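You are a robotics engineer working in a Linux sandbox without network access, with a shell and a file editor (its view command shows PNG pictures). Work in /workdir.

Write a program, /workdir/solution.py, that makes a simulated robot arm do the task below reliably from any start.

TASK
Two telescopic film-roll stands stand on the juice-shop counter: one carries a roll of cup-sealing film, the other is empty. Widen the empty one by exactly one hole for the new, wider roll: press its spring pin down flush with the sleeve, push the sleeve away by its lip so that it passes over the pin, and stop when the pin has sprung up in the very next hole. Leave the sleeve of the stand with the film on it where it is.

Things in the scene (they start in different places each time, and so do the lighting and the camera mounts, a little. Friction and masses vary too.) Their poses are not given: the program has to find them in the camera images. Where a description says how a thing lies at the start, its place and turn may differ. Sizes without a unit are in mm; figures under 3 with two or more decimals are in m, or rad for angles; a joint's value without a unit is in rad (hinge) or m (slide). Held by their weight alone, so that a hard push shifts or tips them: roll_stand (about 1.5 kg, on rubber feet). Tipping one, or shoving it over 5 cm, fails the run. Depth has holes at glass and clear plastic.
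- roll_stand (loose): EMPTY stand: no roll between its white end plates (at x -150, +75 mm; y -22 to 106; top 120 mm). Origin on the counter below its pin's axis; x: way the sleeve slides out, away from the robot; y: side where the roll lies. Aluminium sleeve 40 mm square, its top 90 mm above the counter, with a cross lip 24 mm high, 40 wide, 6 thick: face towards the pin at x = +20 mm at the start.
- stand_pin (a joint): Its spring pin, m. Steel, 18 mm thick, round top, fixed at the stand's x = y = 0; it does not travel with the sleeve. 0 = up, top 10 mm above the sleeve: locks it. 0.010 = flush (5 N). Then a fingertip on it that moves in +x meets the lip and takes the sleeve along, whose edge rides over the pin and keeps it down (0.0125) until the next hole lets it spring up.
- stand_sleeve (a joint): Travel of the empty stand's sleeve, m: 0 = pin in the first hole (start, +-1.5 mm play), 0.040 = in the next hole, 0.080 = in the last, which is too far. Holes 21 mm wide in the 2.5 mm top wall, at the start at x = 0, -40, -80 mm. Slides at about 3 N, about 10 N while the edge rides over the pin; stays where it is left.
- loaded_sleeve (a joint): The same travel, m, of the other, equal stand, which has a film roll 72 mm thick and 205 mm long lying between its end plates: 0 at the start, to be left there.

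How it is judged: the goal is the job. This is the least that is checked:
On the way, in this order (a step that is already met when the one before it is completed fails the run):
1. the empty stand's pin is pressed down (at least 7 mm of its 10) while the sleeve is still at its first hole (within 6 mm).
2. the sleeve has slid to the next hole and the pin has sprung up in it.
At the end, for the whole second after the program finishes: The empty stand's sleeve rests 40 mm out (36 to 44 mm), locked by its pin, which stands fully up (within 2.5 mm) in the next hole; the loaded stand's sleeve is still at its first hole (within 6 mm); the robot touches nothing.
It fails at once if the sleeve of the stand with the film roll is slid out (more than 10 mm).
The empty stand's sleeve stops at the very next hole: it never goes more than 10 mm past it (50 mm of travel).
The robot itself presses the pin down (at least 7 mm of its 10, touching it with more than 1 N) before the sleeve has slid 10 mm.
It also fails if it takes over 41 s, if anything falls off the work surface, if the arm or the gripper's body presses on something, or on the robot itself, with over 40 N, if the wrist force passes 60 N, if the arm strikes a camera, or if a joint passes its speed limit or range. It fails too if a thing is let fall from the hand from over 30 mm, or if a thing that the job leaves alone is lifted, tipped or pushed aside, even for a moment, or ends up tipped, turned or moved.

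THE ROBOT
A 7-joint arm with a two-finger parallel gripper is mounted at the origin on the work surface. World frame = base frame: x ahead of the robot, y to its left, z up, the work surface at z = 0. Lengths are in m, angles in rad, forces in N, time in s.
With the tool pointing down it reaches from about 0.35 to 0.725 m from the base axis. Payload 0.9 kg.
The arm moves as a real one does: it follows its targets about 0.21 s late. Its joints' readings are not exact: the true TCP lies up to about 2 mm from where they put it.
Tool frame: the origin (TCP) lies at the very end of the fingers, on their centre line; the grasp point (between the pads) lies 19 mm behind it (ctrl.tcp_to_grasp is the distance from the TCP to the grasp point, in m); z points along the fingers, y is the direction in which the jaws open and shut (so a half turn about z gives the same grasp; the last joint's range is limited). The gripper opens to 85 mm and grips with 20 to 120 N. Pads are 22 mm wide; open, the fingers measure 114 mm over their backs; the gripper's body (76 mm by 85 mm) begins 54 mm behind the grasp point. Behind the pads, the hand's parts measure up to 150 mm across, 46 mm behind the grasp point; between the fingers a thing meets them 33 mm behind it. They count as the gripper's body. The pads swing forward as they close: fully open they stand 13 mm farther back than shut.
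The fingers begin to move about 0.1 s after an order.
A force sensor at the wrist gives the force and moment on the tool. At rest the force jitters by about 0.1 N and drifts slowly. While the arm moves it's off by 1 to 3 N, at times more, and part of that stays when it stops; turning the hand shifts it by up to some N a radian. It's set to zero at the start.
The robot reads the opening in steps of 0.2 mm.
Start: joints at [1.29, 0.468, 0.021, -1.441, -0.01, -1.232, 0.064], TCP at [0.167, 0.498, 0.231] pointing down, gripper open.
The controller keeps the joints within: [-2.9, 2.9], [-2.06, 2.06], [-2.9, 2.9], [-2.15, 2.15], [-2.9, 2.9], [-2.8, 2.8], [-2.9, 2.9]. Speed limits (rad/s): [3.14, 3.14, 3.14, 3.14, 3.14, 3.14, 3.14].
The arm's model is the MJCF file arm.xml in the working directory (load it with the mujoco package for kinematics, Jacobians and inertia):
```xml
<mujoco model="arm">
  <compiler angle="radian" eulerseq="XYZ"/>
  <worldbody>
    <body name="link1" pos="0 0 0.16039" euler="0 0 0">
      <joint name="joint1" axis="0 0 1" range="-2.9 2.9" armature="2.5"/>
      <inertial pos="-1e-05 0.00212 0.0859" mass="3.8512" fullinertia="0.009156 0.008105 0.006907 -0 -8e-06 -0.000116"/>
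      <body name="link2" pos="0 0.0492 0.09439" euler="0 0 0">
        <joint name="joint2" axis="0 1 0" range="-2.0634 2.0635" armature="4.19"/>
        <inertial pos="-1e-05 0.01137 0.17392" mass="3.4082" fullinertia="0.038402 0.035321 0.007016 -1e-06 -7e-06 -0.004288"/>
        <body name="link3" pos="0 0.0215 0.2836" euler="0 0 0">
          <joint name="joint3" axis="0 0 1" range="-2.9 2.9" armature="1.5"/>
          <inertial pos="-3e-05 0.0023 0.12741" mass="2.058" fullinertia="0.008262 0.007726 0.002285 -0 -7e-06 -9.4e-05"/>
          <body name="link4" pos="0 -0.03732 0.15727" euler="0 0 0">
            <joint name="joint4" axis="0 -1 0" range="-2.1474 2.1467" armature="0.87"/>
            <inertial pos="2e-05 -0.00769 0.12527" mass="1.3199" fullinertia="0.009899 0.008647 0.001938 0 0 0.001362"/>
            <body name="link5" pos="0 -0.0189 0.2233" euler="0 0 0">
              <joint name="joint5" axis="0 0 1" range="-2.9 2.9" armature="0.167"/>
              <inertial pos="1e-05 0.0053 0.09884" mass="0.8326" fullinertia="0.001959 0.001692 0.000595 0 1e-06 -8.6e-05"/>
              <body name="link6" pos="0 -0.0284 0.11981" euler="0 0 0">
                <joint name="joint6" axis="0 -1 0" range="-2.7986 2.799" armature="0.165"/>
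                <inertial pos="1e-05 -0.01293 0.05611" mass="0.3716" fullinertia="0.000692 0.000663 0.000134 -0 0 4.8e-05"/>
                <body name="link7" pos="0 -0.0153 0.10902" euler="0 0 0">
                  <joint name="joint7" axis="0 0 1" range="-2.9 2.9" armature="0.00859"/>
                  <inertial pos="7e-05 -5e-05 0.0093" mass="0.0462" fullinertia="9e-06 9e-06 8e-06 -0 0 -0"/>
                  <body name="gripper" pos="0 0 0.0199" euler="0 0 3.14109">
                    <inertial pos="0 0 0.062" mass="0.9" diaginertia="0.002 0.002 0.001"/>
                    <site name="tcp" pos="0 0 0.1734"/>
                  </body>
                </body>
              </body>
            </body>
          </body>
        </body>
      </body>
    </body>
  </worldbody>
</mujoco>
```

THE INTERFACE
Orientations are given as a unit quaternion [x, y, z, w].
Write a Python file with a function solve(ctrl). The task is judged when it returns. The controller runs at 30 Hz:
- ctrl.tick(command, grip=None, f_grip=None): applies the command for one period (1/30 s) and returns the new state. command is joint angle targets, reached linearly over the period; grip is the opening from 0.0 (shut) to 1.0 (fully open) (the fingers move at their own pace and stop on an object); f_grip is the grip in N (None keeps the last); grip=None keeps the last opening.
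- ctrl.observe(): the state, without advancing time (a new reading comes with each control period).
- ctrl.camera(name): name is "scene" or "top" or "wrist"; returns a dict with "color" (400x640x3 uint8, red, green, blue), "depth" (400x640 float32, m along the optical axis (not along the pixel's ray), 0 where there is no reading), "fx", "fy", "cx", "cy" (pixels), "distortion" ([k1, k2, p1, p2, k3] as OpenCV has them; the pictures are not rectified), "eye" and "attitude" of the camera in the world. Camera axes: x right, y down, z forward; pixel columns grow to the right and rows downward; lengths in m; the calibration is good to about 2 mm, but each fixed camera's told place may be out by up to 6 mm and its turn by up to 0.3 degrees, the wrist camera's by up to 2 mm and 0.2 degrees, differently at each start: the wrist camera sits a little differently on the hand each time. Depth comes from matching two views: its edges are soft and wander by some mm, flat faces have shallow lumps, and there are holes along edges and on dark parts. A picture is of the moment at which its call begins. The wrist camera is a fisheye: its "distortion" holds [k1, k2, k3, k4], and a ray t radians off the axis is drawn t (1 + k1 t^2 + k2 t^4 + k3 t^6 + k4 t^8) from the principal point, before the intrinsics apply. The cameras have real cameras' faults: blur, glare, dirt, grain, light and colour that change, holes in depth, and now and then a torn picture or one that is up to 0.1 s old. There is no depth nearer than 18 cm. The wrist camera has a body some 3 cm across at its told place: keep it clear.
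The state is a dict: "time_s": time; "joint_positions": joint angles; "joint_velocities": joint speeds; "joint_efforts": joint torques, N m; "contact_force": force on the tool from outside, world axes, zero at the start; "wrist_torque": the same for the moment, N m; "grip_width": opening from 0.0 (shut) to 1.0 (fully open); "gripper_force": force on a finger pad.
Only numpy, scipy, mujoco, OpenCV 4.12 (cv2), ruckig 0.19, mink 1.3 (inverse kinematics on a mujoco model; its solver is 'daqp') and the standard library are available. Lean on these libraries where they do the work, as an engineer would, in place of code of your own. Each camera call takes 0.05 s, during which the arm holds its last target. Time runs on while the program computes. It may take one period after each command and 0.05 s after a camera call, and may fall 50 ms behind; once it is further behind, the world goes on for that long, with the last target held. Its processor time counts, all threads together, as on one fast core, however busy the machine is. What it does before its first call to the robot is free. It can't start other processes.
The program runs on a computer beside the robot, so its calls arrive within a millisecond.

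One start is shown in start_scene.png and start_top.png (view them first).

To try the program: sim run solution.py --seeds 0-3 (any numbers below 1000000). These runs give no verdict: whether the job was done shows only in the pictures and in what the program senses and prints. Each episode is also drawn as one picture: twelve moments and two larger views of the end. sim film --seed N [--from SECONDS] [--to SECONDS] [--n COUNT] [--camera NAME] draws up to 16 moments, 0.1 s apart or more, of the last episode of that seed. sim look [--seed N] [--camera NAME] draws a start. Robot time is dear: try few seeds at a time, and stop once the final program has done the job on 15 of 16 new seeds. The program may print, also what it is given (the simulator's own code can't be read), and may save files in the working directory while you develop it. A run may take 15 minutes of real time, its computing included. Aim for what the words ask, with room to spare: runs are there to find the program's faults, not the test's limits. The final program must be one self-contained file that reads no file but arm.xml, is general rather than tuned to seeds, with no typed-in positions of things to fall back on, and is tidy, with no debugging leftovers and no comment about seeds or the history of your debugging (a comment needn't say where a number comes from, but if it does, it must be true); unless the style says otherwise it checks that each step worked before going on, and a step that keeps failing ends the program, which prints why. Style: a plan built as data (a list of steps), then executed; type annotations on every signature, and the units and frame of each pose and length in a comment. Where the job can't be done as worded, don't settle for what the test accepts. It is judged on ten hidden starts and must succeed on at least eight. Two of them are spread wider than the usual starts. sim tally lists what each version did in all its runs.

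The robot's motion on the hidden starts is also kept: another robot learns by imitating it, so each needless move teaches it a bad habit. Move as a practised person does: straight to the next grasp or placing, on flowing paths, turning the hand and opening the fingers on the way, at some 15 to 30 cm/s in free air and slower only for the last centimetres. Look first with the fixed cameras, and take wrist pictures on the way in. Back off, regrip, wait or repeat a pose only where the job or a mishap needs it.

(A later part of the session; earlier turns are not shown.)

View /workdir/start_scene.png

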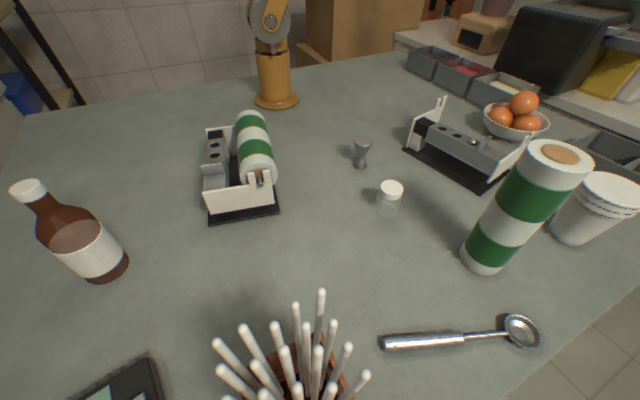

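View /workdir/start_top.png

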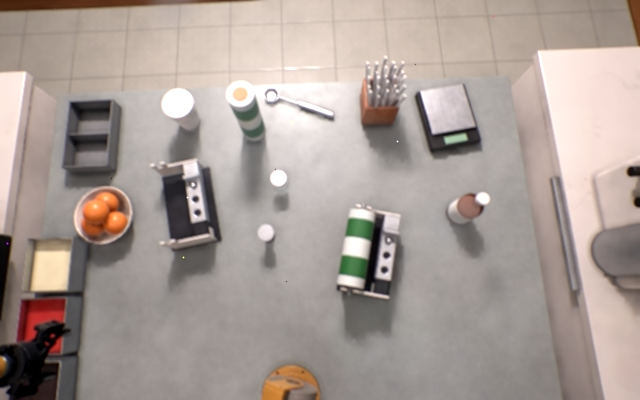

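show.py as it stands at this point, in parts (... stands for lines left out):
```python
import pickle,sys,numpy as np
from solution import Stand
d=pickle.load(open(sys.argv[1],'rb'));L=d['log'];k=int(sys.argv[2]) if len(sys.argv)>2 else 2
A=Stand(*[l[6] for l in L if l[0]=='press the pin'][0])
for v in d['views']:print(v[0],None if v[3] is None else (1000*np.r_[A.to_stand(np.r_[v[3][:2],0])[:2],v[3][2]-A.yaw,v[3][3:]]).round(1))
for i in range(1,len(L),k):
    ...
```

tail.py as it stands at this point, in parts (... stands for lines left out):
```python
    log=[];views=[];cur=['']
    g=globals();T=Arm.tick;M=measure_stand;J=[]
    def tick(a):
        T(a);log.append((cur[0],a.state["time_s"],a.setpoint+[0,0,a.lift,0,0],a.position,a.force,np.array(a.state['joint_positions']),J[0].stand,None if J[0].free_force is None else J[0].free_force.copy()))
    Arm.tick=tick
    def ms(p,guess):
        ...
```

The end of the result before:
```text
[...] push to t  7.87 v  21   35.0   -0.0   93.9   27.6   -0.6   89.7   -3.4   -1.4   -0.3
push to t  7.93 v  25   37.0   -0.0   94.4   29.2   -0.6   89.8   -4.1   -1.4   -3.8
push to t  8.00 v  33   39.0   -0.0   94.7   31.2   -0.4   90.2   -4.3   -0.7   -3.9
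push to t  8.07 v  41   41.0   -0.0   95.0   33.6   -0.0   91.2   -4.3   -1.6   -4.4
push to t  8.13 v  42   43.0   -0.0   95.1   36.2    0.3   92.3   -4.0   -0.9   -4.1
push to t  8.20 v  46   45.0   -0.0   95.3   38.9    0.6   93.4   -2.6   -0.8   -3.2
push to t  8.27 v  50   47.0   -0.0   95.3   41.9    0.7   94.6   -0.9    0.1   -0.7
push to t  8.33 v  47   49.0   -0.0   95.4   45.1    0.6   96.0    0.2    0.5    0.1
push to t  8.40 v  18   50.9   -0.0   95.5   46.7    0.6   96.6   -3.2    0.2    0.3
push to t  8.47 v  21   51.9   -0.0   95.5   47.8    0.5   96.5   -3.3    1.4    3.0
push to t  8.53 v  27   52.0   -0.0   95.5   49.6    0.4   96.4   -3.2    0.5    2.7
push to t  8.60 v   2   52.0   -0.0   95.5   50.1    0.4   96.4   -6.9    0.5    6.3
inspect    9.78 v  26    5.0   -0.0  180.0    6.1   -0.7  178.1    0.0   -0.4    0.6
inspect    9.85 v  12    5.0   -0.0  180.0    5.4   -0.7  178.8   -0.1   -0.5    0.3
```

```bash
cd /workdir; sed '/go(np.r_\[st.to_world(\[.002/,$d' ex2.py > ex4.py; cat >> ex4.py <<'E'
    def at(x,z,h,T):go(np.r_[st.to_world([x,0,.09+z]),st.yaw+np.radians(h)],T)
    d=np.array([np.cos(st.yaw),np.sin(st.yaw),0,0])
    at(.048,.04,0,.7);at(.046,.002,0,.8)
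    for h,x in((0,.041),(20,.045),(35,.047),(55,.048),(90,.047)):
        at(.048,.002,h,.7);at(x,.002,h,.4);go(p,.3);F0=ctrl.observe()['contact_force'].copy()
        while st.to_stand(p[:3])[0]>.025:
            p=p-d*.007/30
            if tick(h+1)[0]>2.2:break
        at(.048,.002,h,.4)
        pics.append(ctrl.camera('wrist'))
    at(.048,.06,90,.6)
    pickle.dump(dict(st=(st.x,st.y,st.yaw),z0=z0,log=np.array(log),pics=pics),open(f'data/ex4.pkl','wb'))
E
sim run ex4.py --seeds 3; python -c "
import pickle,glob,numpy as np,cv2
d=pickle.load(open('data/ex4.pkl','rb'));L=d['log']
for k in (1,21,36,56,91):print(k-1,L[L[:,0]==k][-1,7],' '.join(f'{r[5]:.1f}:{r[8]:.1f}' for r in L[L[:,0]==k][::2]))
cv2.imwrite('m.png',np.hstack([cv2.resize(c['color'][170:320,220:370,::-1],None,fx=4,fy=4,interpolation=cv2.INTER_CUBIC) for c in d['pics'][::2]]))
"
```

View /workdir/m.png

```text
seed 3: ran (23.8 s, 0.68 s of it while the program computed)
  peaks (forces smoothed over 0.04 s; joint_speed as a share of its limit): {'wrist_N': 5.15, 'joint_speed': 0.44}
  printed:
    1.2784207 Stand(x=np.float64(0.40249999999999997), y=np.float64(-0.20749999999999996), yaw=np.float64(0.3665191429188092))
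    [ 8.96e+01  2.35e+01  2.19e+01  4.90e+00  3.93e+01 -4.00e-01  4.30e+00
      9.60e+00  2.23e+01 -1.00e-01  1.90e+01  1.53e+02  2.40e+02]
seed 3 drawn, picture: /workdir/pics/film_21_3.png
1 run
0 92.02975985978637 41.7:-0.0 41.5:0.0 41.1:0.2 40.8:-0.0 40.3:0.0 39.9:-0.2 39.4:-0.1 39.0:0.0 38.5:0.1 37.9:-0.1 37.4:-0.3 37.0:-0.1 36.5:0.4 36.4:2.6
20 92.10023379741475 44.9:0.1 44.9:-0.0 44.7:-0.0 44.6:-0.0 44.3:0.0 44.1:0.2 43.8:0.0 43.6:-0.1 43.3:-0.1 42.9:-0.3 42.3:-0.5 41.6:-0.4 40.9:0.0 40.4:-0.2 39.8:0.1 39.3:-0.0 38.7:-0.0 38.1:-0.2 37.6:0.0 37.2:0.7 37.2:1.9
35 92.10628200278109 47.0:-0.0 47.0:-0.1 46.9:-0.0 46.8:-0.2 46.8:-0.2 46.7:-0.1 46.2:-0.2 45.7:0.2 45.2:-0.2 44.6:-0.1 44.0:0.0 43.4:-0.3 42.8:-0.1 42.3:-0.2 41.8:-0.1 41.2:-0.1 40.8:-0.3 40.2:-0.4 39.6:-0.0 39.2:0.2 38.7:0.2 38.2:0.0 37.8:0.1 37.6:1.1 37.5:2.4
55 92.09038660967028 48.0:-0.0 48.0:0.1 47.9:-0.1 47.8:-0.1 47.7:0.0 47.6:0.1 47.6:0.1 47.2:0.2 46.4:0.1 45.8:0.4 45.1:0.4 44.5:0.2 43.9:0.2 43.3:0.0 42.8:-0.1 42.3:0.0 41.8:0.1 41.2:0.2 40.6:0.5 40.2:0.4 39.7:0.1 39.2:0.2 39.1:1.6
90 92.08002847299052 47.0:-0.0 46.9:-0.1 46.8:-0.0 46.7:-0.1 46.6:-0.3 46.5:-0.1 46.6:-0.0 46.4:-0.2 45.7:-0.3 45.1:-0.1 44.3:0.0 43.7:0.0 43.1:-0.4 42.5:-0.4 41.9:-0.2 41.3:0.1 40.8:0.2 40.2:-0.1 39.6:-0.3 39.2:-0.1 38.7:0.1 38.3:-0.2 37.9:1.0 37.8:2.2
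```

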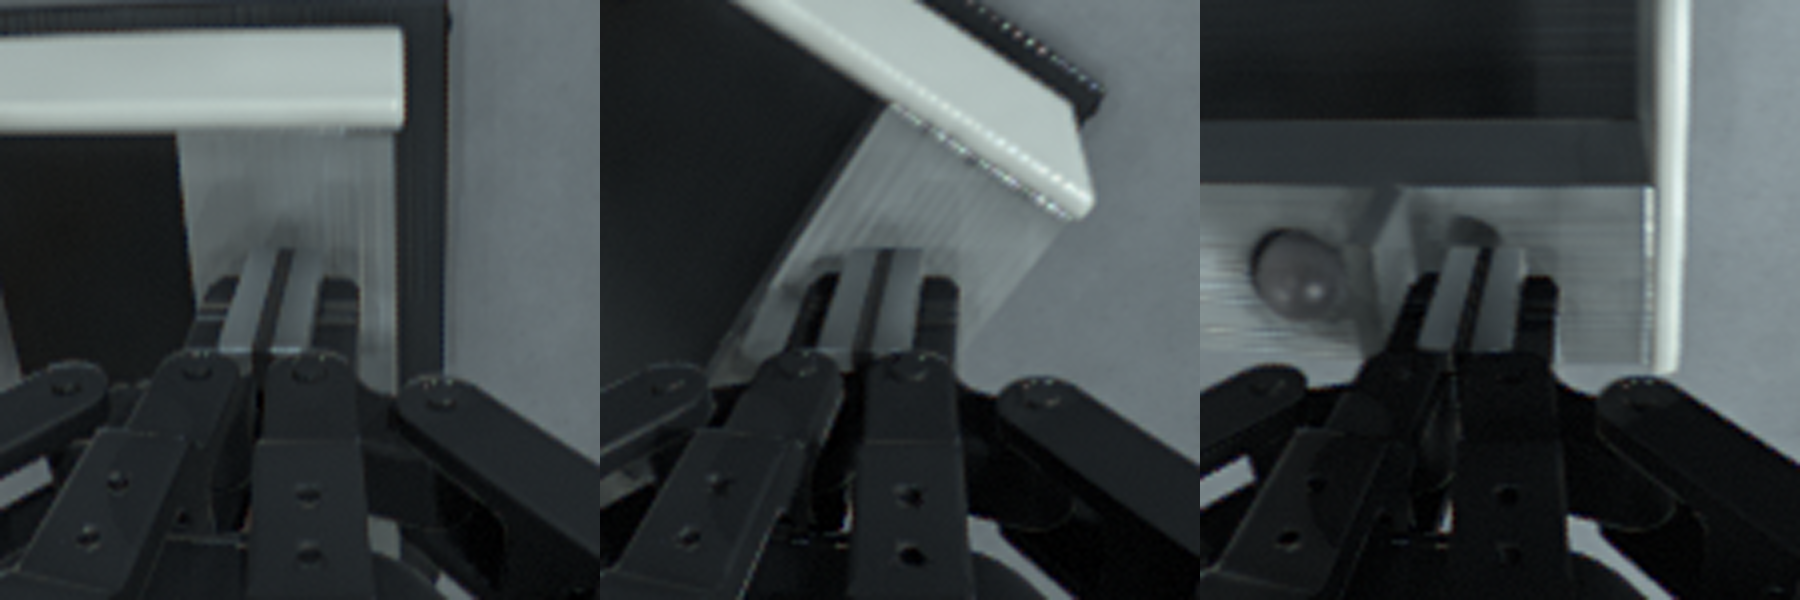

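```bash
cd /workdir; python - <<'E'
s=open('solution.py').read()
def rep(a,b):
    global s
    assert s.count(a)==1,a
    s=s.replace(a,b)
def between(a,b,new):
    global s
    i=s.index(a);j=s.index(b,i);s=s[:i]+new+s[j:]
between('"""Widen the empty film','from __future__','''"""Widen the empty film-roll stand by one hole.

The shut fingers come down against the sleeve's lip, press the spring pin flush and push the lip
until the pin springs up in the next hole. They are turned so that the fingertip's diagonal lies
along the sleeve: that way it covers the pin while it touches the lip, and cannot drop into the hole.
They bear down as they push, which keeps the stand from slipping on the counter.

The top camera finds the empty stand; the wrist camera measures it on the way in and inspects the
result on the way out; the wrist force guards every contact.

Units are m, rad, N and s throughout. Frames:
  world  the robot's base: x ahead, y left, z up from the counter.
  stand  origin on the counter below the pin: x the way the sleeve slides out, y to the roll's bay.
A pose is [x, y, z, heading] of the TCP, fingers pointing down: heading is the direction, about z,
of the tool's x axis (along the pads' width, towards the wrist camera).
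"""
''')
between('# Places of the TCP','# The height map','''# Places of the TCP (m, stand frame, sleeve at its first hole).
LIP_CONTACT_X = LIP_FACE_X - 0.013  # the fingertip's corner meets the lip
LANDING_X = LIP_CONTACT_X - 0.005   # clears the lip on the way down
CRUISE_Z = 0.215
LOOK_Z = 0.170                      # the whole sleeve is beyond the wrist camera's least depth
BEARING_DEPTH = 0.001               # of the setpoint below the sleeve's top, while pushing

# The robot.
PERIOD = 1 / 30                     # s
INNER_RADIUS = 0.36                 # m from the base axis: paths bow outwards inside this
LEAST_ELBOW_BEND = 0.3              # rad: at the end of its reach the hand leans instead
TWIST = 0.5                         # rad between the hand's heading and the stand's x, either way
HAND_BULGES = np.array([            # spheres, m: from the TCP along the heading, left and up; radius
    [0.082, -0.020, 0.142, 0.020],  # wrist camera
    [0.000, 0.050, 0.080, 0.025],   # knuckles
    [0.000, -0.050, 0.080, 0.025]])
AMPLE_CLEARANCE = 0.03              # m

# Speeds (m/s).
CRUISE_SPEED = 0.28
NEAR_SPEED = 0.15
LOWER_SPEED = 0.035
FEEL_SPEED = 0.016
TOUCH_SPEED = 0.009
RIDE_SPEED = 0.020
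SLIDE_SPEED = 0.030

# Forces (N).
LIP_FORCE = 1.8                     # less than the sleeve needs to slide
FREE_FORCE = 7.0                    # more than the sleeve needs to slide, less than a jam takes
PIN_FORCE = 2.0                     # the pin's spring gives more than this when nearly flush
FLUSH_FORCE = 10.0                  # more than the spring gives: the fingertip is on the sleeve
JAM_FORCE = 18.0                    # more than the sleeve needs to ride over the pin

''')
between('    def pose(self, x','\n\n# -----','')
between('def lean_for_push','\n\n# -----','''def roomier_twist(stand: Stand, points: Array) -> float:
    """The hand's twist (rad): to the left, unless tall points (m, world frame) leave more room right."""
    tall = stand.to_stand(points[points[:, 2] > 1.5 * SLEEVE_TOP])

    def clearance(twist: float) -> float:
        """Least gap (m) between the hand and the columns under the tall points, during the push."""
        gaps = [AMPLE_CLEARANCE]
        for x in (LIP_CONTACT_X, LIP_CONTACT_X + HOLE_PITCH):
            centres = Rotation.from_euler("z", twist).apply(HAND_BULGES[:, :3]) + [x, 0.0, SLEEVE_TOP]
            offsets = centres[:, None] - tall
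            offsets[..., 2] = np.maximum(offsets[..., 2], 0.0)
            gaps.append(np.min(np.linalg.norm(offsets, axis=2) - HAND_BULGES[:, 3:], initial=np.inf))
        return min(gaps)

    return max((TWIST, -TWIST), key=clearance)
''')
rep('''        self._ctrl = ctrl
''','''        model.joint("joint4").range[1] = -LEAST_ELBOW_BEND
        self._ctrl = ctrl
''')
rep('orientation_cost=0.3','orientation_cost=0.05')
rep('"daqp", 1e-3','"daqp", 1e-5')
s=s.replace('ruckig.Ruckig(5)','ruckig.Ruckig(4)').replace('InputParameter(5)','InputParameter(4)').replace('Trajectory(5)','Trajectory(4)').replace('[0.0] * 5','[0.0] * 4')
rep("        self.lift = 0.0         # m added to the setpoint's z\n","")
rep("        self.lift = 0.0\n","")
rep(" + [0, 0, self.lift, 0, 0]","")
rep("x_axis[0]), 0.0]","x_axis[0])]")
rep("-end_speed]), 0.0, 0.0]","-end_speed]), 0.0]")
rep("1.2, 0.5]","1.2]");rep("2.5, 2.0]","2.5]");rep("15.0, 15.0]","15.0]")
rep('"ZYX", [pose[3], -pose[4], np.pi]','"ZX", [pose[3], np.pi]')
between('    lean: float = 0.0  ','    @property\n    def tcp','''    twist: float = TWIST                # rad from the stand's x to the hand's heading
    lip_x: float = LIP_CONTACT_X        # m, stand frame: where the TCP met the lip
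    sleeve_z: float = SLEEVE_TOP        # m, stand frame: where the TCP met the sleeve's top
    free_force: Array | None = None     # N, world axes: the sensor's reading just before contact

    def pose(self, x: float, z: float) -> Array:
        """World pose (m and rad) over the sleeve's centre line at x and z (m, stand frame)."""
        return np.r_[self.stand.to_world(np.array([x, 0.0, z])), self.stand.yaw + self.twist]

''')
rep("job.stand, job.lean = stand, lean_for_push(stand, points)","job.stand, job.twist = stand, roomier_twist(stand, points)")
rep("job.stand, goal = glimpse, glimpse.pose(LANDING_X, LOOK_Z)","job.stand = glimpse\n            goal = job.pose(LANDING_X, LOOK_Z)")
s=s.replace('job.stand.pose(','job.pose(')
between('def press_pin','def withdraw','''def meet_lip(job: Job) -> None:
    """Come down just before the lip and drift forward, above the pin, until the fingertip feels it."""
    arm, travel = job.arm, job.stand.travel
    lip_top = SLEEVE_TOP + LIP_HEIGHT
    arm.aim(job.pose(LANDING_X + travel, lip_top + 0.008), NEAR_SPEED, LOWER_SPEED, straight=False)
    arm.run()
    job.free_force = arm.force
    arm.aim(job.pose(LANDING_X + travel, lip_top - 0.005), LOWER_SPEED, FEEL_SPEED, straight=False)
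    arm.run()
    arm.aim(job.pose(LIP_CONTACT_X + travel + 0.006, SLEEVE_TOP + PIN_HEIGHT + 0.002), FEEL_SPEED)
    for _ in arm.follow(settle=0.4):
        if job.load[2] > FREE_FORCE:
            job.yield_to_contact()
            raise StepFailed("the fingertip came down on the lip")
        if job.tcp[2] > lip_top - 0.002:
            job.free_force += 0.2 * np.clip(arm.force - job.free_force, -1.0, 1.0)
        elif -job.load[0] > LIP_FORCE:
            job.lip_x = job.tcp[0]
            return
    raise StepFailed("the fingertip did not feel the lip")


def press_pin(job: Job) -> None:
    """Press down along the lip until the pin is flush and the fingertip rests on the sleeve."""
    arm, x = job.arm, job.lip_x + 0.001
    trace = []  # (TCP's z in m, stand frame; upward force in N)
    for z, speed, end_speed in ((SLEEVE_TOP + 0.003, LOWER_SPEED, TOUCH_SPEED),
                                (SLEEVE_TOP - 0.008, TOUCH_SPEED, 0.0)):
        arm.aim(job.pose(x, z), speed, end_speed, straight=False)
        for _ in arm.follow():
            trace.append((job.tcp[2], job.load[2]))
            if job.load[2] < FLUSH_FORCE:
                continue
            job.sleeve_z = job.tcp[2]
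            arm.halt(job.pose(x, job.sleeve_z - BEARING_DEPTH))
            if job.sleeve_z > SLEEVE_TOP + 0.003:
                raise StepFailed(f"the fingertip stopped {1000 * (job.sleeve_z - SLEEVE_TOP):.0f} mm above the sleeve")
            spring = np.median([force for at, force in trace if at < job.sleeve_z + 0.004])
            if pin_not_held(job) and spring < PIN_FORCE:
                raise StepFailed("the fingertip missed the pin")
            return
    raise StepFailed("the fingertip did not meet the sleeve")


def push_over_pin(job: Job) -> None:
    """Push the lip until the sleeve's wall holds the pin down and the sleeve runs freely."""
    held_x = job.lip_x - job.stand.travel + HELD_TRAVEL[0]
    job.arm.aim(job.pose(held_x + 0.012, job.sleeve_z - BEARING_DEPTH), RIDE_SPEED)
    for _ in job.arm.follow(settle=0.3):
        push, past = -job.load[0], job.tcp[0] - held_x
        if past > 0 and push < FREE_FORCE:
            return
        if past > 0.003 or push > JAM_FORCE:
            break
    job.yield_to_contact()
    raise StepFailed("the sleeve did not pass over the pin")


def push_to_hole(job: Job) -> None:
    """Push the lip on, by one hole in all or until the pin, sprung up, locks the sleeve."""
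    hole_x = job.lip_x - job.stand.travel + HOLE_PITCH
    job.arm.aim(job.pose(hole_x + 0.002, job.sleeve_z), SLIDE_SPEED)
    for _ in job.arm.follow(settle=0.2):
        push, short = -job.load[0], hole_x - job.tcp[0]
        if push > (FREE_FORCE if short < 0.005 else JAM_FORCE):
            job.yield_to_contact()
            break
    if short > 0.005:
        raise StepFailed("the sleeve stuck before the next hole")


''')
rep('''    for _ in job.arm.follow():
        pass
''','''    job.arm.run()
''')
rep('''    def look(self''','''    def run(self) -> None:
        """Run the path to its end."""
        while not self.path_done:
            self.tick()

    def look(self''')
rep('''    Step("press the pin"''','''    Step("meet the lip", meet_lip, "approach", withdraw, not_widened),
    Step("press the pin"''')
open('solution.py','w').write(s)
E
sed -i 's/+\[0,0,a.lift,0,0\]//; s/\.lean/.twist/g; s/'"'lean',"'/'"'twist',"'/; s/=='"'press the pin'"'/=='"'meet the lip'"'/' tail.py show.py
sed -i "s/'shift'/'lip_x %.1f'%(1000*J[0].lip_x),'shift'/" tail.py
cat solution.py tail.py > dbg.py; sim run dbg.py --seeds 2-3 | grep -v drawn;  python show.py data/run_0.540* | grep -v ^with; python show.py data/run_0.404* |grep -v -e ^appro
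```

```text
seed 2: ran (13.89 s, 0.12 s of it while the program computed)
  peaks (forces smoothed over 0.04 s; joint_speed as a share of its limit): {'wrist_N': 15.02, 'joint_speed': 0.19}
  printed:
    'press the pin' failed (1 of 3 tries): the fingertip stopped 9 mm above the sleeve
    'press the pin' failed (2 of 3 tries): the fingertip stopped 13 mm above the sleeve
    'press the pin' failed (3 of 3 tries): the fingertip stopped 13 mm above the sleeve
    Gave up: the stand is not known to be widened.
    data/run_0.540_0.140_-0.26.pkl twist 0.5 pics aaaaaaa start travel 0.3 sleeve_z 103.2 lip_x 9.6 shift [ 0.7 -0. ]
seed 3: ran (14.58 s, 0.08 s of it while the program computed)
  peaks (forces smoothed over 0.04 s; joint_speed as a share of its limit): {'wrist_N': 14.87, 'joint_speed': 0.28}
  printed:
    'press the pin' failed (1 of 3 tries): the fingertip stopped 9 mm above the sleeve
    'press the pin' failed (2 of 3 tries): the fingertip stopped 13 mm above the sleeve
    'press the pin' failed (3 of 3 tries): the fingertip stopped 13 mm above the sleeve
    Gave up: the stand is not known to be widened.
    data/run_0.404_-0.212_0.37.pkl twist 0.5 pics aaaaaaa start travel -0.6 sleeve_z 103.4 lip_x 9.2 shift [0.5 0.2]
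2 run
approach [-0.9 -0.2 -0.8  0.3  9.9]
approach [-0.2 -0.1  3.   0.4  9.9]
approach [ 0.2  0.1 -3.   0.3  9.4]
approach [0.7 0.1 0.5 1.2 9.7]
approach [ 0.5  0.1 -2.3  1.5  9.8]
approach [ 0.8 -0.1  3.5  1.   9.8]
approach [0.6 0.1 4.  1.4 9.6]
approach   1.85 v 279  -76.5   48.3  217.9 -125.7   75.9  220.9    0.2    0.1   -0.6
approach   1.92 v 278  -60.2   39.3  217.3 -109.4   67.0  220.3   -1.4   -1.5    1.6
approach   2.03 v 273  -44.1   30.4  216.7  -81.3   51.5  219.4    0.1    0.1   -0.0
approach   2.10 v 220  -29.3   22.1  215.7  -68.0   43.8  218.8    0.5    0.0   -0.7
approach   2.17 v 216  -16.7   14.9  213.4  -55.6   36.6  218.4   -1.1    0.5    0.3
approach   2.23 v 221   -6.9    9.2  209.6  -42.7   29.5  217.6   -0.7    0.3   -0.3
approach   2.30 v 212    0.2    5.2  205.0  -30.2   22.6  216.0    1.3   -0.1    0.3
approach   2.42 v 150    4.7    2.7  200.3  -12.9   12.3  210.9   -1.0   -0.2    0.3
approach   2.48 v 115    6.4    1.6  195.7   -6.6    8.3  207.7   -0.0   -0.7    0.4
meet the   2.60 v  79    6.0    1.1  190.8    0.5    3.8  201.3    0.2   -0.3    0.2
meet the   2.67 v  59    4.4    0.6  185.1    3.1    2.8  198.1   -0.9   -0.6   -0.4
meet the   2.73 v  55    2.6    0.1  177.7    5.4    2.9  195.3    0.7    0.4   -0.3
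meet the   2.80 v  78    1.4   -0.2  168.6    5.6    2.5  190.6   -0.4   -0.5   -0.5
meet the   2.87 v 108    1.4   -0.2  158.7    4.4    1.7  184.0   -0.8   -0.1    0.5
meet the   2.93 v 125    2.0   -0.1  148.9    3.3    1.0  176.0   -0.9    0.4    0.1
meet the   3.00 v 132    2.3   -0.0  139.9    2.7    0.6  167.3    0.1   -0.7    0.5
meet the   3.07 v 135    2.3   -0.0  132.7    2.6    0.5  158.3   -0.7   -0.2    0.1
meet the   3.13 v 130    2.3   -0.0  127.7    2.5    0.5  149.5    0.1   -0.3    0.4
meet the   3.20 v 115    2.3   -0.0  124.4    2.4    0.4  141.6   -0.6   -0.8    0.1
meet the   3.27 v  93    2.3   -0.0  121.9    2.4    0.2  135.0   -0.4   -0.7   -0.5
meet the   3.33 v  71    2.3   -0.0  119.6    2.4    0.0  130.0    0.8   -0.1    0.6
meet the   3.40 v  54    2.3   -0.0  117.2    2.4   -0.1  126.2    0.3    0.3    0.7
meet the   3.47 v  44    2.3   -0.0  114.9    2.5   -0.1  123.1   -0.3    0.3    0.8
meet the   3.53 v  40    2.3   -0.0  112.6    2.6   -0.1  120.3    0.9    0.7    0.9
meet the   3.60 v  39    2.3   -0.0  110.5    2.6   -0.1  117.7    0.2    0.2    0.9
meet the   3.67 v  36    2.3   -0.0  109.2    2.6   -0.1  115.3    0.3   -0.3    0.9
meet the   3.73 v  32    2.4   -0.0  108.1    2.5   -0.2  113.0    0.1   -0.1    0.5
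meet the   3.80 v  26    2.8   -0.1  107.5    2.5   -0.2  111.2    0.2    0.6    0.9
meet the   3.87 v  19    3.7   -0.1  107.0    2.5   -0.2  109.8    0.2    0.2    0.8
meet the   3.93 v  16    4.6   -0.1  106.5    2.8   -0.3  108.7    0.5    0.5    0.7
meet the   4.00 v  17    5.6   -0.0  106.1    3.0   -0.5  107.7    0.4    0.7    0.5
meet the   4.07 v  18    6.5   -0.0  105.6    3.0   -0.9  106.6    0.9    0.2    0.1
meet the   4.13 v  15    7.4   -0.0  105.2    3.2   -1.3  105.6   -0.1   -0.1    0.4
meet the   4.20 v  20    8.3    0.0  104.7    4.3   -1.2  105.1   -0.0    0.3    0.6
meet the   4.27 v  22    9.2    0.0  104.2    5.7   -0.8  105.0    0.6    0.5    0.4
meet the   4.33 v  20   10.1    0.0  103.8    7.0   -0.6  104.7    0.6    0.4    0.3
meet the   4.40 v  19   11.0    0.1  103.3    8.2   -0.3  104.4    0.0    0.1    0.3
meet the   4.47 v  14   11.9    0.1  102.8    9.2   -0.2  104.0   -2.9   -0.0    2.9
press the  4.53 v  13   12.6    0.2  102.2    9.9   -0.2  103.6   -2.8   -0.4    3.4
press the  4.60 v   8   12.4    0.5  100.8   10.6   -0.2  103.3   -4.6   -0.4    5.7
press the  4.67 v  10   11.5    0.3   98.6   10.8   -0.1  102.8   -6.0   -0.9    7.7
press the  4.73 v  15   10.5    0.1   96.2   10.6   -0.2  101.8   -4.3   -0.3    6.2
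press the  4.80 v  14   10.2    0.0   94.3   10.8   -0.1  100.9   -7.2   -1.4    8.3
press the  4.87 v  20   10.2   -0.0   93.3   10.9   -0.0   99.7   -8.0   -1.3    9.3
press the  4.93 v  16   10.2    0.0   98.1   10.9    0.0   98.5   -8.7   -1.6   13.1
press the  5.00 v   3   10.2   -0.0   98.6   10.9    0.0   98.0   -8.0   -1.1   12.0
press the  5.07 v   1   10.0    0.0  100.4   10.9    0.0   98.0   -7.9   -1.1   12.0
press the  5.13 v   0    9.6   -0.0  104.3   10.9    0.0   98.0   -7.8   -1.0   12.0
press the  5.20 v   7    9.0    0.0  110.4   10.7   -0.1   98.2   -3.6    1.1    4.3
press the  5.27 v  29    8.2    0.0  118.6   10.2   -0.4   99.5    0.6    1.5    0.2
press the  5.33 v  77    7.2    0.0  128.0    9.1   -1.1  103.6    0.1    0.3   -0.9
press the  5.40 v 115    6.2   -0.0  138.0    8.6   -1.4  110.7   -0.4    1.2   -0.1
press the  5.47 v 137    5.2    0.0  147.9    8.5   -1.5  119.5    0.2   -0.1    0.0
press the  5.53 v 146    4.3    0.0  157.6    7.9   -1.4  129.1   -0.8    0.1    0.5
press the  5.60 v 147    3.4    0.0  166.1    7.1   -1.0  138.8   -0.4    1.3    1.0
press the  5.67 v 141    2.7    0.0  172.7    6.2   -0.8  148.3    0.6    0.0   -0.5
press the  5.73 v 129    2.3    0.0  177.0    5.3   -0.6  157.1    1.1   -0.3    0.8
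press the  5.80 v 108    2.1    0.0  179.3    4.4   -0.4  164.6    0.6    0.4    0.4
press the  5.87 v  81    2.0    0.0  179.9    3.7   -0.2  170.4    0.2   -1.1    0.7
press the  5.93 v  54    2.0    0.0  180.0    3.1   -0.1  174.4    0.1   -0.7    0.2
approach   6.05 v  19    2.0    0.0  179.9    2.3   -0.0  177.8   -0.2    0.2    1.0
approach   6.12 v  10    2.0    0.0  178.8    2.1    0.1  178.6    0.2    0.2    0.4
meet the   6.23 v   1    2.2   -0.1  176.2    2.0    0.1  178.8    0.3    0.2    0.3
meet the   6.30 v   0    3.0   -0.2  171.6    2.0    0.1  178.8    0.5    0.2    0.3
meet the   6.37 v  20    3.7    0.0  164.8    2.6    0.4  178.8   -0.2    0.8    0.4
meet the   6.43 v  41    3.9    0.1  156.6    4.1    1.3  177.4    0.7    0.4    1.1
meet the   6.50 v  89    3.9    0.1  147.9    4.5    1.5  172.3    0.6   -0.1    1.2
meet the   6.57 v 119    3.9    0.1  139.7    4.3    1.4  164.7    1.3    0.5    0.2
meet the   6.63 v 128    3.9    0.1  132.6    3.9    1.2  156.3   -0.3   -0.8    0.2
meet the   6.70 v 124    3.9    0.1  127.6    3.7    1.0  147.9    0.6    1.0   -0.6
meet the   6.77 v 108    3.9    0.1  124.3    3.5    0.9  140.4    1.2    1.0    0.0
meet the   6.83 v  86    3.9    0.1  121.9    3.3    0.9  134.2    1.0    0.4    0.4
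meet the   6.90 v  66    3.9    0.1  119.5    3.3    0.8  129.4   -0.8   -0.4    0.3
meet the   6.97 v  51    3.9    0.1  117.2    3.4    0.9  125.8   -0.6   -0.2   -0.0
meet the   7.03 v  44    3.9    0.1  114.9    3.5    0.9  122.8   -0.9    0.3    0.0
meet the   7.10 v  40    3.9    0.1  112.5    3.7    0.8  120.1   -0.7   -0.0    0.3
meet the   7.17 v  38    3.9    0.1  110.5    3.8    0.6  117.6   -0.3    0.1    0.2
meet the   7.23 v  36    3.9    0.1  109.2    3.8    0.5  115.1   -0.8   -0.2    0.3
meet the   7.30 v  31    3.9    0.0  108.1    3.9    0.3  112.9   -0.5   -0.2    0.4
meet the   7.37 v  25    4.4   -0.0  107.4    3.9    0.2  111.1   -0.9   -0.0   -0.0
meet the   7.43 v  20    5.3   -0.0  107.0    3.9    0.1  109.7   -0.6   -0.4    0.1
meet the   7.50 v  16    6.2   -0.0  106.5    4.2    0.1  108.7   -0.5   -0.0   -0.0
meet the   7.57 v  17    7.1    0.0  106.1    4.4   -0.2  107.6   -0.5   -0.1    0.3
meet the   7.63 v  18    8.0    0.0  105.6    4.5   -0.6  106.5   -0.4   -0.2   -0.0
meet the   7.70 v  15    8.9    0.0  105.1    4.6   -1.0  105.5   -0.8   -0.1   -0.4
meet the   7.77 v  19    9.8    0.1  104.7    5.7   -0.9  105.1   -1.2   -0.1   -0.2
meet the   7.83 v  22   10.8    0.1  104.2    7.2   -0.5  104.9   -0.7   -0.9   -0.1
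meet the   7.90 v  20   11.7    0.1  103.8    8.5   -0.2  104.7   -1.1   -0.7    0.0
meet the   7.97 v  19   12.6    0.1  103.3    9.7   -0.0  104.4   -0.7   -0.4    0.2
meet the   8.03 v  12   13.5    0.1  102.8   10.6    0.1  103.9   -4.7   -0.6    3.6
press the  8.10 v   6   14.2    0.2  102.2   10.8   -0.0  103.7   -6.9   -0.5    7.6
press the  8.17 v   5   14.0    0.5  100.8   11.2   -0.0  103.6   -9.5   -1.2    9.3
press the  8.23 v  10   11.6    0.0  102.4   11.3   -0.1  103.0  -10.8   -1.5   11.2
press the  8.30 v   4   11.5    0.0  102.8   11.2   -0.1  102.5  -10.1   -1.2    9.6
press the  8.37 v   0   11.3    0.0  104.7   11.2   -0.1  102.5  -10.1   -1.3    9.7
press the  8.43 v   1   10.8    0.0  108.6   11.2   -0.1  102.5  -10.1   -1.4    9.7
press the  8.50 v   7   10.1    0.0  114.7   11.1   -0.2  102.7   -7.9   -0.6    5.1
press the  8.57 v  23    9.2    0.0  122.8   10.7   -0.3  103.9   -3.3    0.5   -3.8
press the  8.63 v  69    8.1    0.0  132.3   10.0   -0.8  107.4   -0.2   -0.4   -1.4
press the  8.70 v 118    6.9    0.0  142.2    9.7   -1.0  114.5   -0.1   -0.0   -0.7
press the  8.77 v 139    5.8    0.0  152.1    9.5   -1.1  123.6   -0.5   -0.0   -0.8
press the  8.83 v 147    4.7    0.1  161.4    8.9   -1.1  133.2   -1.0   -1.1    0.0
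press the  8.90 v 147    3.8    0.1  169.2    7.9   -0.9  143.0   -0.7    0.3    0.5
press the  8.97 v 138    3.2    0.1  174.8    6.8   -0.5  152.3   -1.0   -0.4   -0.4
press the  9.03 v 121    2.8    0.1  178.2    5.7   -0.1  160.6   -0.9   -0.1    0.1
press the  9.10 v  97    2.6    0.1  179.7    4.8    0.2  167.5   -0.9   -0.6    0.3
press the  9.17 v  69    2.6    0.1  180.0    4.0    0.3  172.5   -0.2   -0.8   -0.2
approach   9.28 v  35    2.6    0.1  180.0    3.1    0.3  177.1   -0.4   -0.3    0.1
approach   9.35 v  14    2.6    0.1  179.5    2.8    0.3  178.2   -0.4    0.1    0.3
meet the   9.47 v   4    2.6    0.0  177.8    2.5    0.2  178.8   -0.7   -0.1   -0.0
meet the   9.53 v   0    3.0   -0.1  174.2    2.5    0.2  178.8   -0.6   -0.2    0.0
meet the   9.60 v   1    3.7   -0.1  168.4    2.6    0.3  178.8   -0.8   -0.7   -0.2
meet the   9.67 v  31    3.9   -0.0  160.8    3.9    1.1  178.5   -0.2    0.2    0.8
meet the   9.73 v  64    3.9   -0.0  152.3    4.8    1.6  175.2    0.1   -0.7    0.4
meet the   9.80 v 107    3.9   -0.0  143.7    4.7    1.5  168.7   -0.1   -0.8    0.0
meet the   9.87 v 126    3.9   -0.0  135.9    4.2    1.2  160.5   -0.9   -0.0   -0.4
meet the   9.93 v 127    3.9   -0.0  129.9    3.9    1.0  152.0   -0.5   -1.1   -0.4
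meet the  10.00 v 118    3.9   -0.0  125.8    3.6    0.9  144.0   -1.4   -0.0    0.8
meet the  10.07 v  98    3.9   -0.0  123.0    3.5    0.7  137.1   -0.7   -0.5    0.9
meet the  10.13 v  76    3.9   -0.0  120.7    3.4    0.7  131.7   -0.4   -0.2    0.3
meet the  10.20 v  58    3.9   -0.0  118.4    3.4    0.7  127.5   -0.8   -0.4    0.3
meet the  10.27 v  47    3.9   -0.0  116.0    3.5    0.8  124.2   -0.2   -0.2    0.6
meet the  10.33 v  41    3.9   -0.0  113.7    3.6    0.8  121.4   -0.2    0.2    0.2
meet the  10.40 v  38    3.9   -0.0  111.4    3.6    0.8  118.8   -0.9    0.3    0.3
meet the  10.47 v  37    3.9   -0.0  109.7    3.6    0.8  116.3   -0.8    0.4    0.4
meet the  10.53 v  35    3.9   -0.0  108.6    3.6    0.8  114.0   -0.6    0.8    0.1
meet the  10.60 v  29    4.1   -0.1  107.7    3.6    0.6  112.0   -0.4    0.3    0.3
meet the  10.67 v  23    4.8   -0.1  107.2    3.7    0.4  110.4   -0.2    0.5    0.0
meet the  10.73 v  17    5.7   -0.1  106.8    4.0    0.3  109.2   -0.5    0.3    0.4
meet the  10.80 v  16    6.6   -0.0  106.3    4.3    0.1  108.2   -0.5    0.1    0.7
meet the  10.87 v  18    7.6   -0.0  105.8    4.4   -0.3  107.1   -0.4    0.0    0.6
meet the  10.93 v  19    8.5   -0.0  105.4    4.4   -0.8  105.9   -0.6    0.0    0.5
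meet the  11.00 v  16    9.4    0.0  104.9    5.1   -0.9  105.2   -0.5    0.1    0.3
meet the  11.07 v  21   10.3    0.0  104.5    6.4   -0.6  105.0   -0.8    0.0    0.9
meet the  11.13 v  22   11.2    0.1  104.0    7.8   -0.4  104.8   -0.7    0.4    0.5
meet the  11.20 v  20   12.1    0.1  103.5    9.2   -0.3  104.6   -0.4    0.4    0.8
meet the  11.27 v  17   13.0    0.1  103.1   10.3   -0.1  104.2   -1.9    0.1    1.3
press the 11.33 v   5   13.7    0.2  102.5   10.7   -0.2  103.8   -6.2   -0.2    6.1
press the 11.40 v   6   13.5    0.5  101.0   11.0   -0.2  103.7   -8.3   -0.8    9.5
press the 11.47 v  10   12.6    0.4   98.8   11.2   -0.2  103.2   -9.5   -1.1   10.1
press the 11.53 v  13   11.3    0.0  102.3   11.0   -0.3  102.3   -8.1   -0.6    8.4
press the 11.60 v   1   11.2    0.0  103.4   11.0   -0.3  102.2   -8.2   -0.6    8.9
press the 11.67 v   1   10.9    0.0  106.2   11.0   -0.3  102.2   -8.2   -0.6    8.9
press the 11.73 v   0   10.3    0.0  111.2   11.0   -0.3  102.2   -8.1   -0.5    8.6
press the 11.80 v  15    9.5    0.0  118.4   10.8   -0.4  102.9   -5.2    0.9   -0.7
press the 11.87 v  43    8.5    0.0  127.3   10.2   -0.9  105.0   -0.7   -0.1   -1.1
press the 11.93 v  99    7.4    0.0  137.1    9.8   -1.2  110.6   -0.0    0.3    0.8
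press the 12.00 v 132    6.3    0.0  147.1    9.6   -1.3  118.9   -0.5   -0.2    1.0
press the 12.07 v 143    5.2    0.0  156.8    9.3   -1.5  128.3    0.1    0.6    0.3
press the 12.13 v 147    4.3   -0.0  165.4    8.6   -1.4  138.1    0.4    0.6   -0.7
press the 12.20 v 144    3.5   -0.0  172.2    7.5   -1.1  147.7    0.6   -0.4    0.8
press the 12.27 v 131    3.0   -0.0  176.7    6.4   -0.7  156.6    0.6   -0.5    0.9
press the 12.33 v 111    2.8   -0.0  179.1    5.4   -0.4  164.2    0.0    0.5    1.1
press the 12.40 v  83    2.7   -0.0  179.9    4.6   -0.2  170.2   -0.7    0.8    1.3
press the 12.47 v  55    2.7   -0.0  180.0    4.0   -0.1  174.3   -0.4   -0.4    0.8
meet the   3.47 v  90   -0.4   -7.4  190.9    1.9    2.4  201.4   -0.3   -0.3   -0.1
meet the   3.53 v  73   -0.9   -6.9  185.2    1.0   -1.3  198.0   -0.3    0.4   -0.2
meet the   3.60 v  67   -0.6   -5.1  177.8    1.3   -4.5  194.8   -0.4   -0.2    0.5
meet the   3.67 v  74    0.3   -2.9  168.7    1.8   -6.4  190.6    0.2   -0.8    0.9
meet the   3.73 v 105    1.0   -1.0  158.8    1.4   -6.1  184.1   -0.0   -0.5    1.1
meet the   3.80 v 125    1.3   -0.1  149.0    0.6   -5.3  176.2    0.6    0.5   -0.1
meet the   3.87 v 132    1.4    0.0  140.0    0.4   -4.4  167.5   -0.0    0.5   -0.2
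meet the   3.93 v 135    1.4    0.0  132.7    0.6   -3.5  158.5    0.5    0.5    0.8
meet the   4.00 v 129    1.4    0.0  127.7    0.7   -2.8  149.8   -0.1   -1.0    0.4
meet the   4.07 v 113    1.4    0.0  124.4    0.7   -2.3  141.9    0.2   -0.8   -0.2
meet the   4.13 v  93    1.4    0.0  121.9    0.7   -1.8  135.4    0.4   -0.3   -0.8
meet the   4.20 v  72    1.4    0.0  119.6    0.8   -1.3  130.3    0.7   -0.1    0.3
meet the   4.27 v  55    1.4    0.0  117.2    1.0   -1.0  126.4    0.2   -0.0    0.5
meet the   4.33 v  46    1.4    0.0  114.9    1.2   -0.7  123.2   -0.8   -0.4    0.2
meet the   4.40 v  41    1.4    0.0  112.6    1.4   -0.5  120.4   -0.3    0.1    0.9
meet the   4.47 v  39    1.4    0.0  110.5    1.5   -0.4  117.7   -0.3    0.3    1.2
meet the   4.53 v  37    1.4    0.0  109.2    1.4   -0.3  115.3   -0.6    0.7    0.5
meet the   4.60 v  32    1.4    0.0  108.1    1.3   -0.2  113.1   -0.5    0.4    0.9
meet the   4.67 v  26    1.9    0.1  107.5    1.3   -0.2  111.2   -0.1    0.0    0.5
meet the   4.73 v  19    2.8    0.1  107.0    1.4   -0.1  109.8   -0.2    0.1    0.2
meet the   4.80 v  16    3.7    0.1  106.5    1.7   -0.1  108.7   -0.3    0.1   -0.1
meet the   4.87 v  15    4.6    0.0  106.1    2.2    0.0  107.9   -0.2    0.4    0.4
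meet the   4.93 v  15    5.5    0.0  105.6    2.6    0.3  107.1   -0.2    0.1    0.2
meet the   5.00 v  15    6.4    0.0  105.1    3.0    0.7  106.2   -0.4   -0.1    0.2
meet the   5.07 v  15    7.3   -0.0  104.7    3.4    1.2  105.4    0.1   -0.5    0.5
meet the   5.13 v  15    8.2   -0.0  104.2    4.0    1.4  104.8   -0.0   -0.1    0.3
meet the   5.20 v  21    9.1   -0.0  103.8    5.3    1.0  104.5   -0.5   -0.0    0.4
meet the   5.27 v  20   10.0   -0.1  103.3    6.6    0.6  104.2    0.0   -0.3    0.2
press the  5.33 v  12   10.9   -0.1  102.8    7.4    0.5  103.9   -2.7    0.5    3.1
press the  5.40 v  15   11.2   -0.4  101.9    8.2    0.4  103.5   -2.8    0.5    3.2
press the  5.47 v  14   10.3   -0.6   99.9    9.1    0.3  103.1   -2.9    0.7    3.2
press the  5.53 v  14    9.1   -0.4   97.6    9.4    0.1  102.3   -4.9    0.6    5.2
press the  5.60 v  17    8.2   -0.1   95.3    9.6   -0.4  101.4   -6.5    1.7    7.0
press the  5.67 v  20    8.0   -0.0   93.8    9.8   -0.9  100.3   -7.9    1.1    8.6
press the  5.73 v  21    8.0    0.0   93.0    9.7   -1.2   98.9   -7.8    1.2   12.2
press the  5.80 v  16    8.0    0.0   98.0    9.7   -1.3   97.7   -7.5    0.6   11.7
press the  5.87 v   1    7.9    0.0   99.1    9.7   -1.3   97.6   -7.2    0.3   11.6
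press the  5.93 v   0    7.7    0.0  101.8    9.7   -1.3   97.6   -7.1    0.4   11.6
press the  6.00 v   6    7.4    0.0  106.8    9.6   -1.2   97.7   -5.5   -1.6    7.5
press the  6.07 v  22    6.8    0.0  114.0    9.3   -0.7   98.6   -0.9   -2.1   -0.1
press the  6.13 v  64    6.2    0.0  123.0    8.1    0.5  101.8   -0.4   -0.8   -0.0
press the  6.20 v  96    5.5   -0.0  132.8    7.3    1.0  107.6   -1.0   -0.4    0.0
press the  6.27 v 124    4.7    0.0  142.8    6.8    0.7  115.4   -0.4    1.3    0.1
press the  6.33 v 136    4.0   -0.0  152.7    6.4    0.2  124.3   -0.5    0.6   -0.7
press the  6.40 v 139    3.3   -0.0  161.9    5.8   -0.1  133.5    0.9    0.7   -0.8
press the  6.47 v 140    2.8   -0.0  169.6    5.2   -0.2  142.9   -0.4   -0.6    0.2
press the  6.53 v 134    2.4   -0.0  175.1    4.6   -0.3  152.0   -1.0    0.4    0.3
press the  6.60 v 120    2.1   -0.0  178.4    4.1   -0.4  160.2   -0.1   -0.1    2.0
press the  6.67 v  97    2.0   -0.0  179.7    3.6   -0.4  167.0    0.4    0.8    0.5
press the  6.73 v  70    2.0   -0.0  180.0    3.0   -0.4  172.1    0.2    0.2    0.9
meet the   7.03 v   4    2.0    0.0  177.8    2.0    0.0  178.8   -0.4   -0.1    0.3
meet the   7.10 v   0    2.5    0.2  174.2    2.0    0.0  178.8   -0.3    0.0    0.4
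meet the   7.17 v   3    3.3    0.2  168.4    2.1   -0.0  178.8   -0.8    0.2    0.2
meet the   7.23 v  35    3.6    0.1  160.8    3.5   -1.3  178.2    0.2   -0.5    0.9
meet the   7.30 v  69    3.6    0.1  152.3    4.1   -1.8  174.5   -0.1   -0.3    0.8
meet the   7.37 v 106    3.6    0.1  143.7    3.9   -1.6  168.0    0.0   -0.2    0.9
meet the   7.43 v 122    3.6    0.1  135.9    3.5   -1.3  160.0    0.2   -0.0    0.0
meet the   7.50 v 124    3.6    0.1  129.9    3.3   -1.0  151.8    0.7   -0.3    0.5
meet the   7.57 v 113    3.6    0.1  125.8    3.1   -0.8  144.0   -0.0   -0.2   -0.1
meet the   7.63 v  97    3.6    0.1  123.0    3.0   -0.7  137.3    0.1    0.4    0.1
meet the   7.70 v  77    3.6    0.1  120.7    2.9   -0.6  131.8    0.5    0.2   -0.4
meet the   7.77 v  58    3.6    0.1  118.4    3.1   -0.4  127.6    0.5    0.3    0.1
meet the   7.83 v  48    3.6    0.1  116.0    3.3   -0.3  124.3    0.7   -0.1    0.1
meet the   7.90 v  41    3.6    0.1  113.7    3.5   -0.2  121.5    0.2    0.5    0.8
meet the   7.97 v  39    3.6    0.1  111.4    3.6   -0.1  118.8    0.6    0.7    0.3
meet the   8.03 v  38    3.6    0.1  109.7    3.7   -0.1  116.3    0.6    0.4    0.2
meet the   8.10 v  34    3.6    0.1  108.6    3.7   -0.0  114.0    0.9    0.5    0.1
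meet the   8.17 v  28    3.8    0.1  107.7    3.7    0.1  112.0    0.6    0.4   -0.2
meet the   8.23 v  23    4.6    0.1  107.2    3.7    0.1  110.4    0.5    0.8    0.1
meet the   8.30 v  17    5.5    0.1  106.8    3.9    0.2  109.2    0.4    0.8    0.4
meet the   8.37 v  15    6.4    0.1  106.3    4.3    0.2  108.3    0.6    0.3    0.4
meet the   8.43 v  15    7.3    0.1  105.8    4.8    0.4  107.4    0.7    0.2    0.3
meet the   8.50 v  15    8.2    0.1  105.4    5.2    0.8  106.6    0.7    0.4    0.1
meet the   8.57 v  15    9.1    0.0  104.9    5.5    1.2  105.7    1.0    0.5   -0.1
meet the   8.63 v  14   10.0    0.0  104.4    6.0    1.5  105.0    0.6    0.8   -0.1
meet the   8.70 v  19   10.9   -0.0  104.0    7.0    1.4  104.6    0.7    0.6   -0.0
meet the   8.77 v  20   11.8   -0.0  103.5    8.3    0.9  104.3    0.6    1.0   -0.0
meet the   8.83 v  13   12.7   -0.1  103.1    9.3    0.7  104.0   -2.3    1.2    2.0
press the  8.90 v   8   13.4   -0.2  102.4    9.7    0.6  103.6   -5.8    1.4    6.2
press the  8.97 v   8   13.1   -0.5  101.0   10.1    0.5  103.3   -8.1    2.0    9.7
press the  9.03 v   9   10.3    0.0  102.1   10.2    0.3  102.8   -8.8    1.5   10.6
press the  9.10 v   5   10.3    0.0  102.6   10.1    0.3  102.4   -8.0   -0.1    9.2
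press the  9.17 v   1   10.1    0.0  104.4   10.1    0.3  102.4   -8.5    0.0    9.4
press the  9.23 v   0    9.7    0.0  108.3   10.1    0.3  102.4   -8.6    0.0    9.2
press the  9.30 v   7    9.0    0.0  114.4   10.1    0.3  102.6   -8.0   -0.8    5.2
press the  9.37 v  28    8.2    0.0  122.6    9.8    0.8  103.9   -1.7    0.5   -2.6
press the  9.43 v  75    7.2    0.0  132.1    9.4    1.3  108.0   -0.3    0.8   -0.8
press the  9.50 v 116    6.2    0.0  142.0    9.5    1.0  115.1    1.0   -0.7    0.6
press the  9.57 v 134    5.1    0.1  151.9    9.1    0.7  123.9    0.7   -0.6    1.1
press the  9.63 v 139    4.2    0.1  161.2    8.3    0.3  133.0    0.2    0.9    0.5
press the  9.70 v 140    3.3    0.1  169.0    7.5    0.1  142.3    0.6    0.1   -0.0
press the  9.77 v 134    2.7    0.1  174.7    6.6    0.0  151.3    1.1    0.8    0.7
press the  9.83 v 120    2.4    0.1  178.2    5.8   -0.1  159.6    0.4    0.2    0.3
press the  9.90 v  99    2.2    0.1  179.7    5.0   -0.1  166.5    0.7    0.1    0.9
press the  9.97 v  71    2.2    0.1  180.0    4.3   -0.0  171.7    0.6   -0.0   -0.4
meet the  10.27 v   5    2.2    0.1  177.8    2.4    0.1  178.8    0.7    0.3    0.0
meet the  10.33 v   1    2.8    0.3  174.2    2.3    0.1  178.8    0.7    0.4   -0.1
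meet the  10.40 v   3    3.7    0.3  168.4    2.4   -0.0  178.8    0.3    0.9   -0.3
meet the  10.47 v  34    4.1    0.2  160.8    3.7   -1.3  178.2    0.5    0.5    0.4
meet the  10.53 v  69    4.1    0.2  152.3    4.3   -1.8  174.5    0.7    0.5    1.0
meet the  10.60 v 106    4.1    0.2  143.7    4.1   -1.7  168.0    0.5    0.1    0.3
meet the  10.67 v 122    4.1    0.2  135.9    3.8   -1.3  160.1    0.3    0.7   -0.5
meet the  10.73 v 124    4.1    0.2  129.9    3.5   -1.1  151.8    1.6    0.5   -0.9
meet the  10.80 v 113    4.1    0.2  125.8    3.4   -0.9  144.0    0.3    1.0   -0.3
meet the  10.87 v  98    4.1    0.2  123.0    3.3   -0.7  137.3    0.4    0.6   -0.6
meet the  10.93 v  76    4.1    0.2  120.7    3.4   -0.5  131.8    0.4   -0.0    0.7
meet the  11.00 v  59    4.1    0.2  118.4    3.6   -0.3  127.6    1.1   -0.3    0.1
meet the  11.07 v  47    4.1    0.2  116.0    3.8   -0.2  124.3    0.7    0.4    0.1
meet the  11.13 v  42    4.1    0.2  113.7    4.0   -0.1  121.5    0.8    0.2   -0.0
meet the  11.20 v  38    4.1    0.2  111.4    4.1   -0.1  118.8    0.9    0.7    0.6
meet the  11.27 v  37    4.1    0.2  109.7    4.2   -0.0  116.3    0.3    0.3    0.1
meet the  11.33 v  34    4.1    0.2  108.6    4.1    0.1  114.0    0.3    0.3    0.5
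meet the  11.40 v  29    4.3    0.2  107.7    4.1    0.1  112.0    0.4    0.2   -0.2
meet the  11.47 v  23    5.1    0.3  107.2    4.1    0.2  110.4   -0.0    0.2    0.1
meet the  11.53 v  17    6.0    0.2  106.8    4.3    0.2  109.2    0.1    0.4    0.4
meet the  11.60 v  15    6.9    0.2  106.3    4.8    0.2  108.3    0.4   -0.0    0.3
meet the  11.67 v  15    7.8    0.2  105.8    5.2    0.4  107.4    0.4   -0.0    0.2
meet the  11.73 v  16    8.7    0.2  105.4    5.6    0.8  106.6    0.5    0.2    0.1
meet the  11.80 v  15    9.6    0.2  104.9    6.0    1.3  105.7    0.1    0.3    0.1
meet the  11.87 v  14   10.5    0.1  104.4    6.5    1.7  105.0    0.7    0.2   -0.1
meet the  11.93 v  19   11.4    0.1  104.0    7.5    1.5  104.6    1.0    0.1    0.3
meet the  12.00 v  21   12.3    0.1  103.5    8.8    1.1  104.3    0.6    0.3    0.1
meet the  12.07 v  11   13.2    0.1  103.1    9.7    0.9  104.0   -3.3    0.4    2.7
press the 12.13 v   8   13.9   -0.0  102.4   10.2    0.8  103.6   -6.7    1.0    8.4
press the 12.20 v   6   13.6   -0.4  101.0   10.6    0.8  103.4  -10.0    0.9   11.5
press the 12.27 v   8   10.7    0.2  102.5   10.8    0.7  102.9   -8.5   -0.0    9.8
press the 12.33 v   0   10.6    0.2  103.6   10.8    0.7  102.8   -7.8   -0.7    9.4
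press the 12.40 v   0   10.3    0.2  106.4   10.8    0.7  102.8   -7.8   -0.7    9.5
press the 12.47 v   1    9.8    0.2  111.4   10.8    0.7  102.8   -7.9   -0.8    9.2
press the 12.53 v  17    9.0    0.2  118.6   10.6    1.0  103.4   -5.0   -3.1   -0.1
press the 12.60 v  49    8.1    0.2  127.5   10.0    1.7  105.7   -0.7    0.0   -1.3
press the 12.67 v  97    7.0    0.2  137.3   10.0    1.8  111.5    0.7    0.6    0.2
press the 12.73 v 128    6.0    0.2  147.3   10.0    1.3  119.6    1.5    0.7   -0.2
press the 12.80 v 138    5.0    0.2  157.0    9.3    0.9  128.7    0.3   -0.4    0.4
press the 12.87 v 139    4.1    0.2  165.6    8.5    0.7  137.9    0.3    0.1   -0.0
press the 12.93 v 138    3.4    0.2  172.3    7.6    0.5  147.1    1.5    0.8    0.1
press the 13.00 v 128    2.9    0.2  176.8    6.8    0.4  155.8    0.5    0.3    0.4
press the 13.07 v 109    2.6    0.2  179.2    6.0    0.4  163.4    0.5   -0.2    0.8
press the 13.13 v  85    2.5    0.2  179.9    5.2    0.3  169.5    0.4    0.1    1.3
press the 13.20 v  58    2.5    0.2  180.0    4.4    0.3  173.7    0.2    0.3    0.5
```

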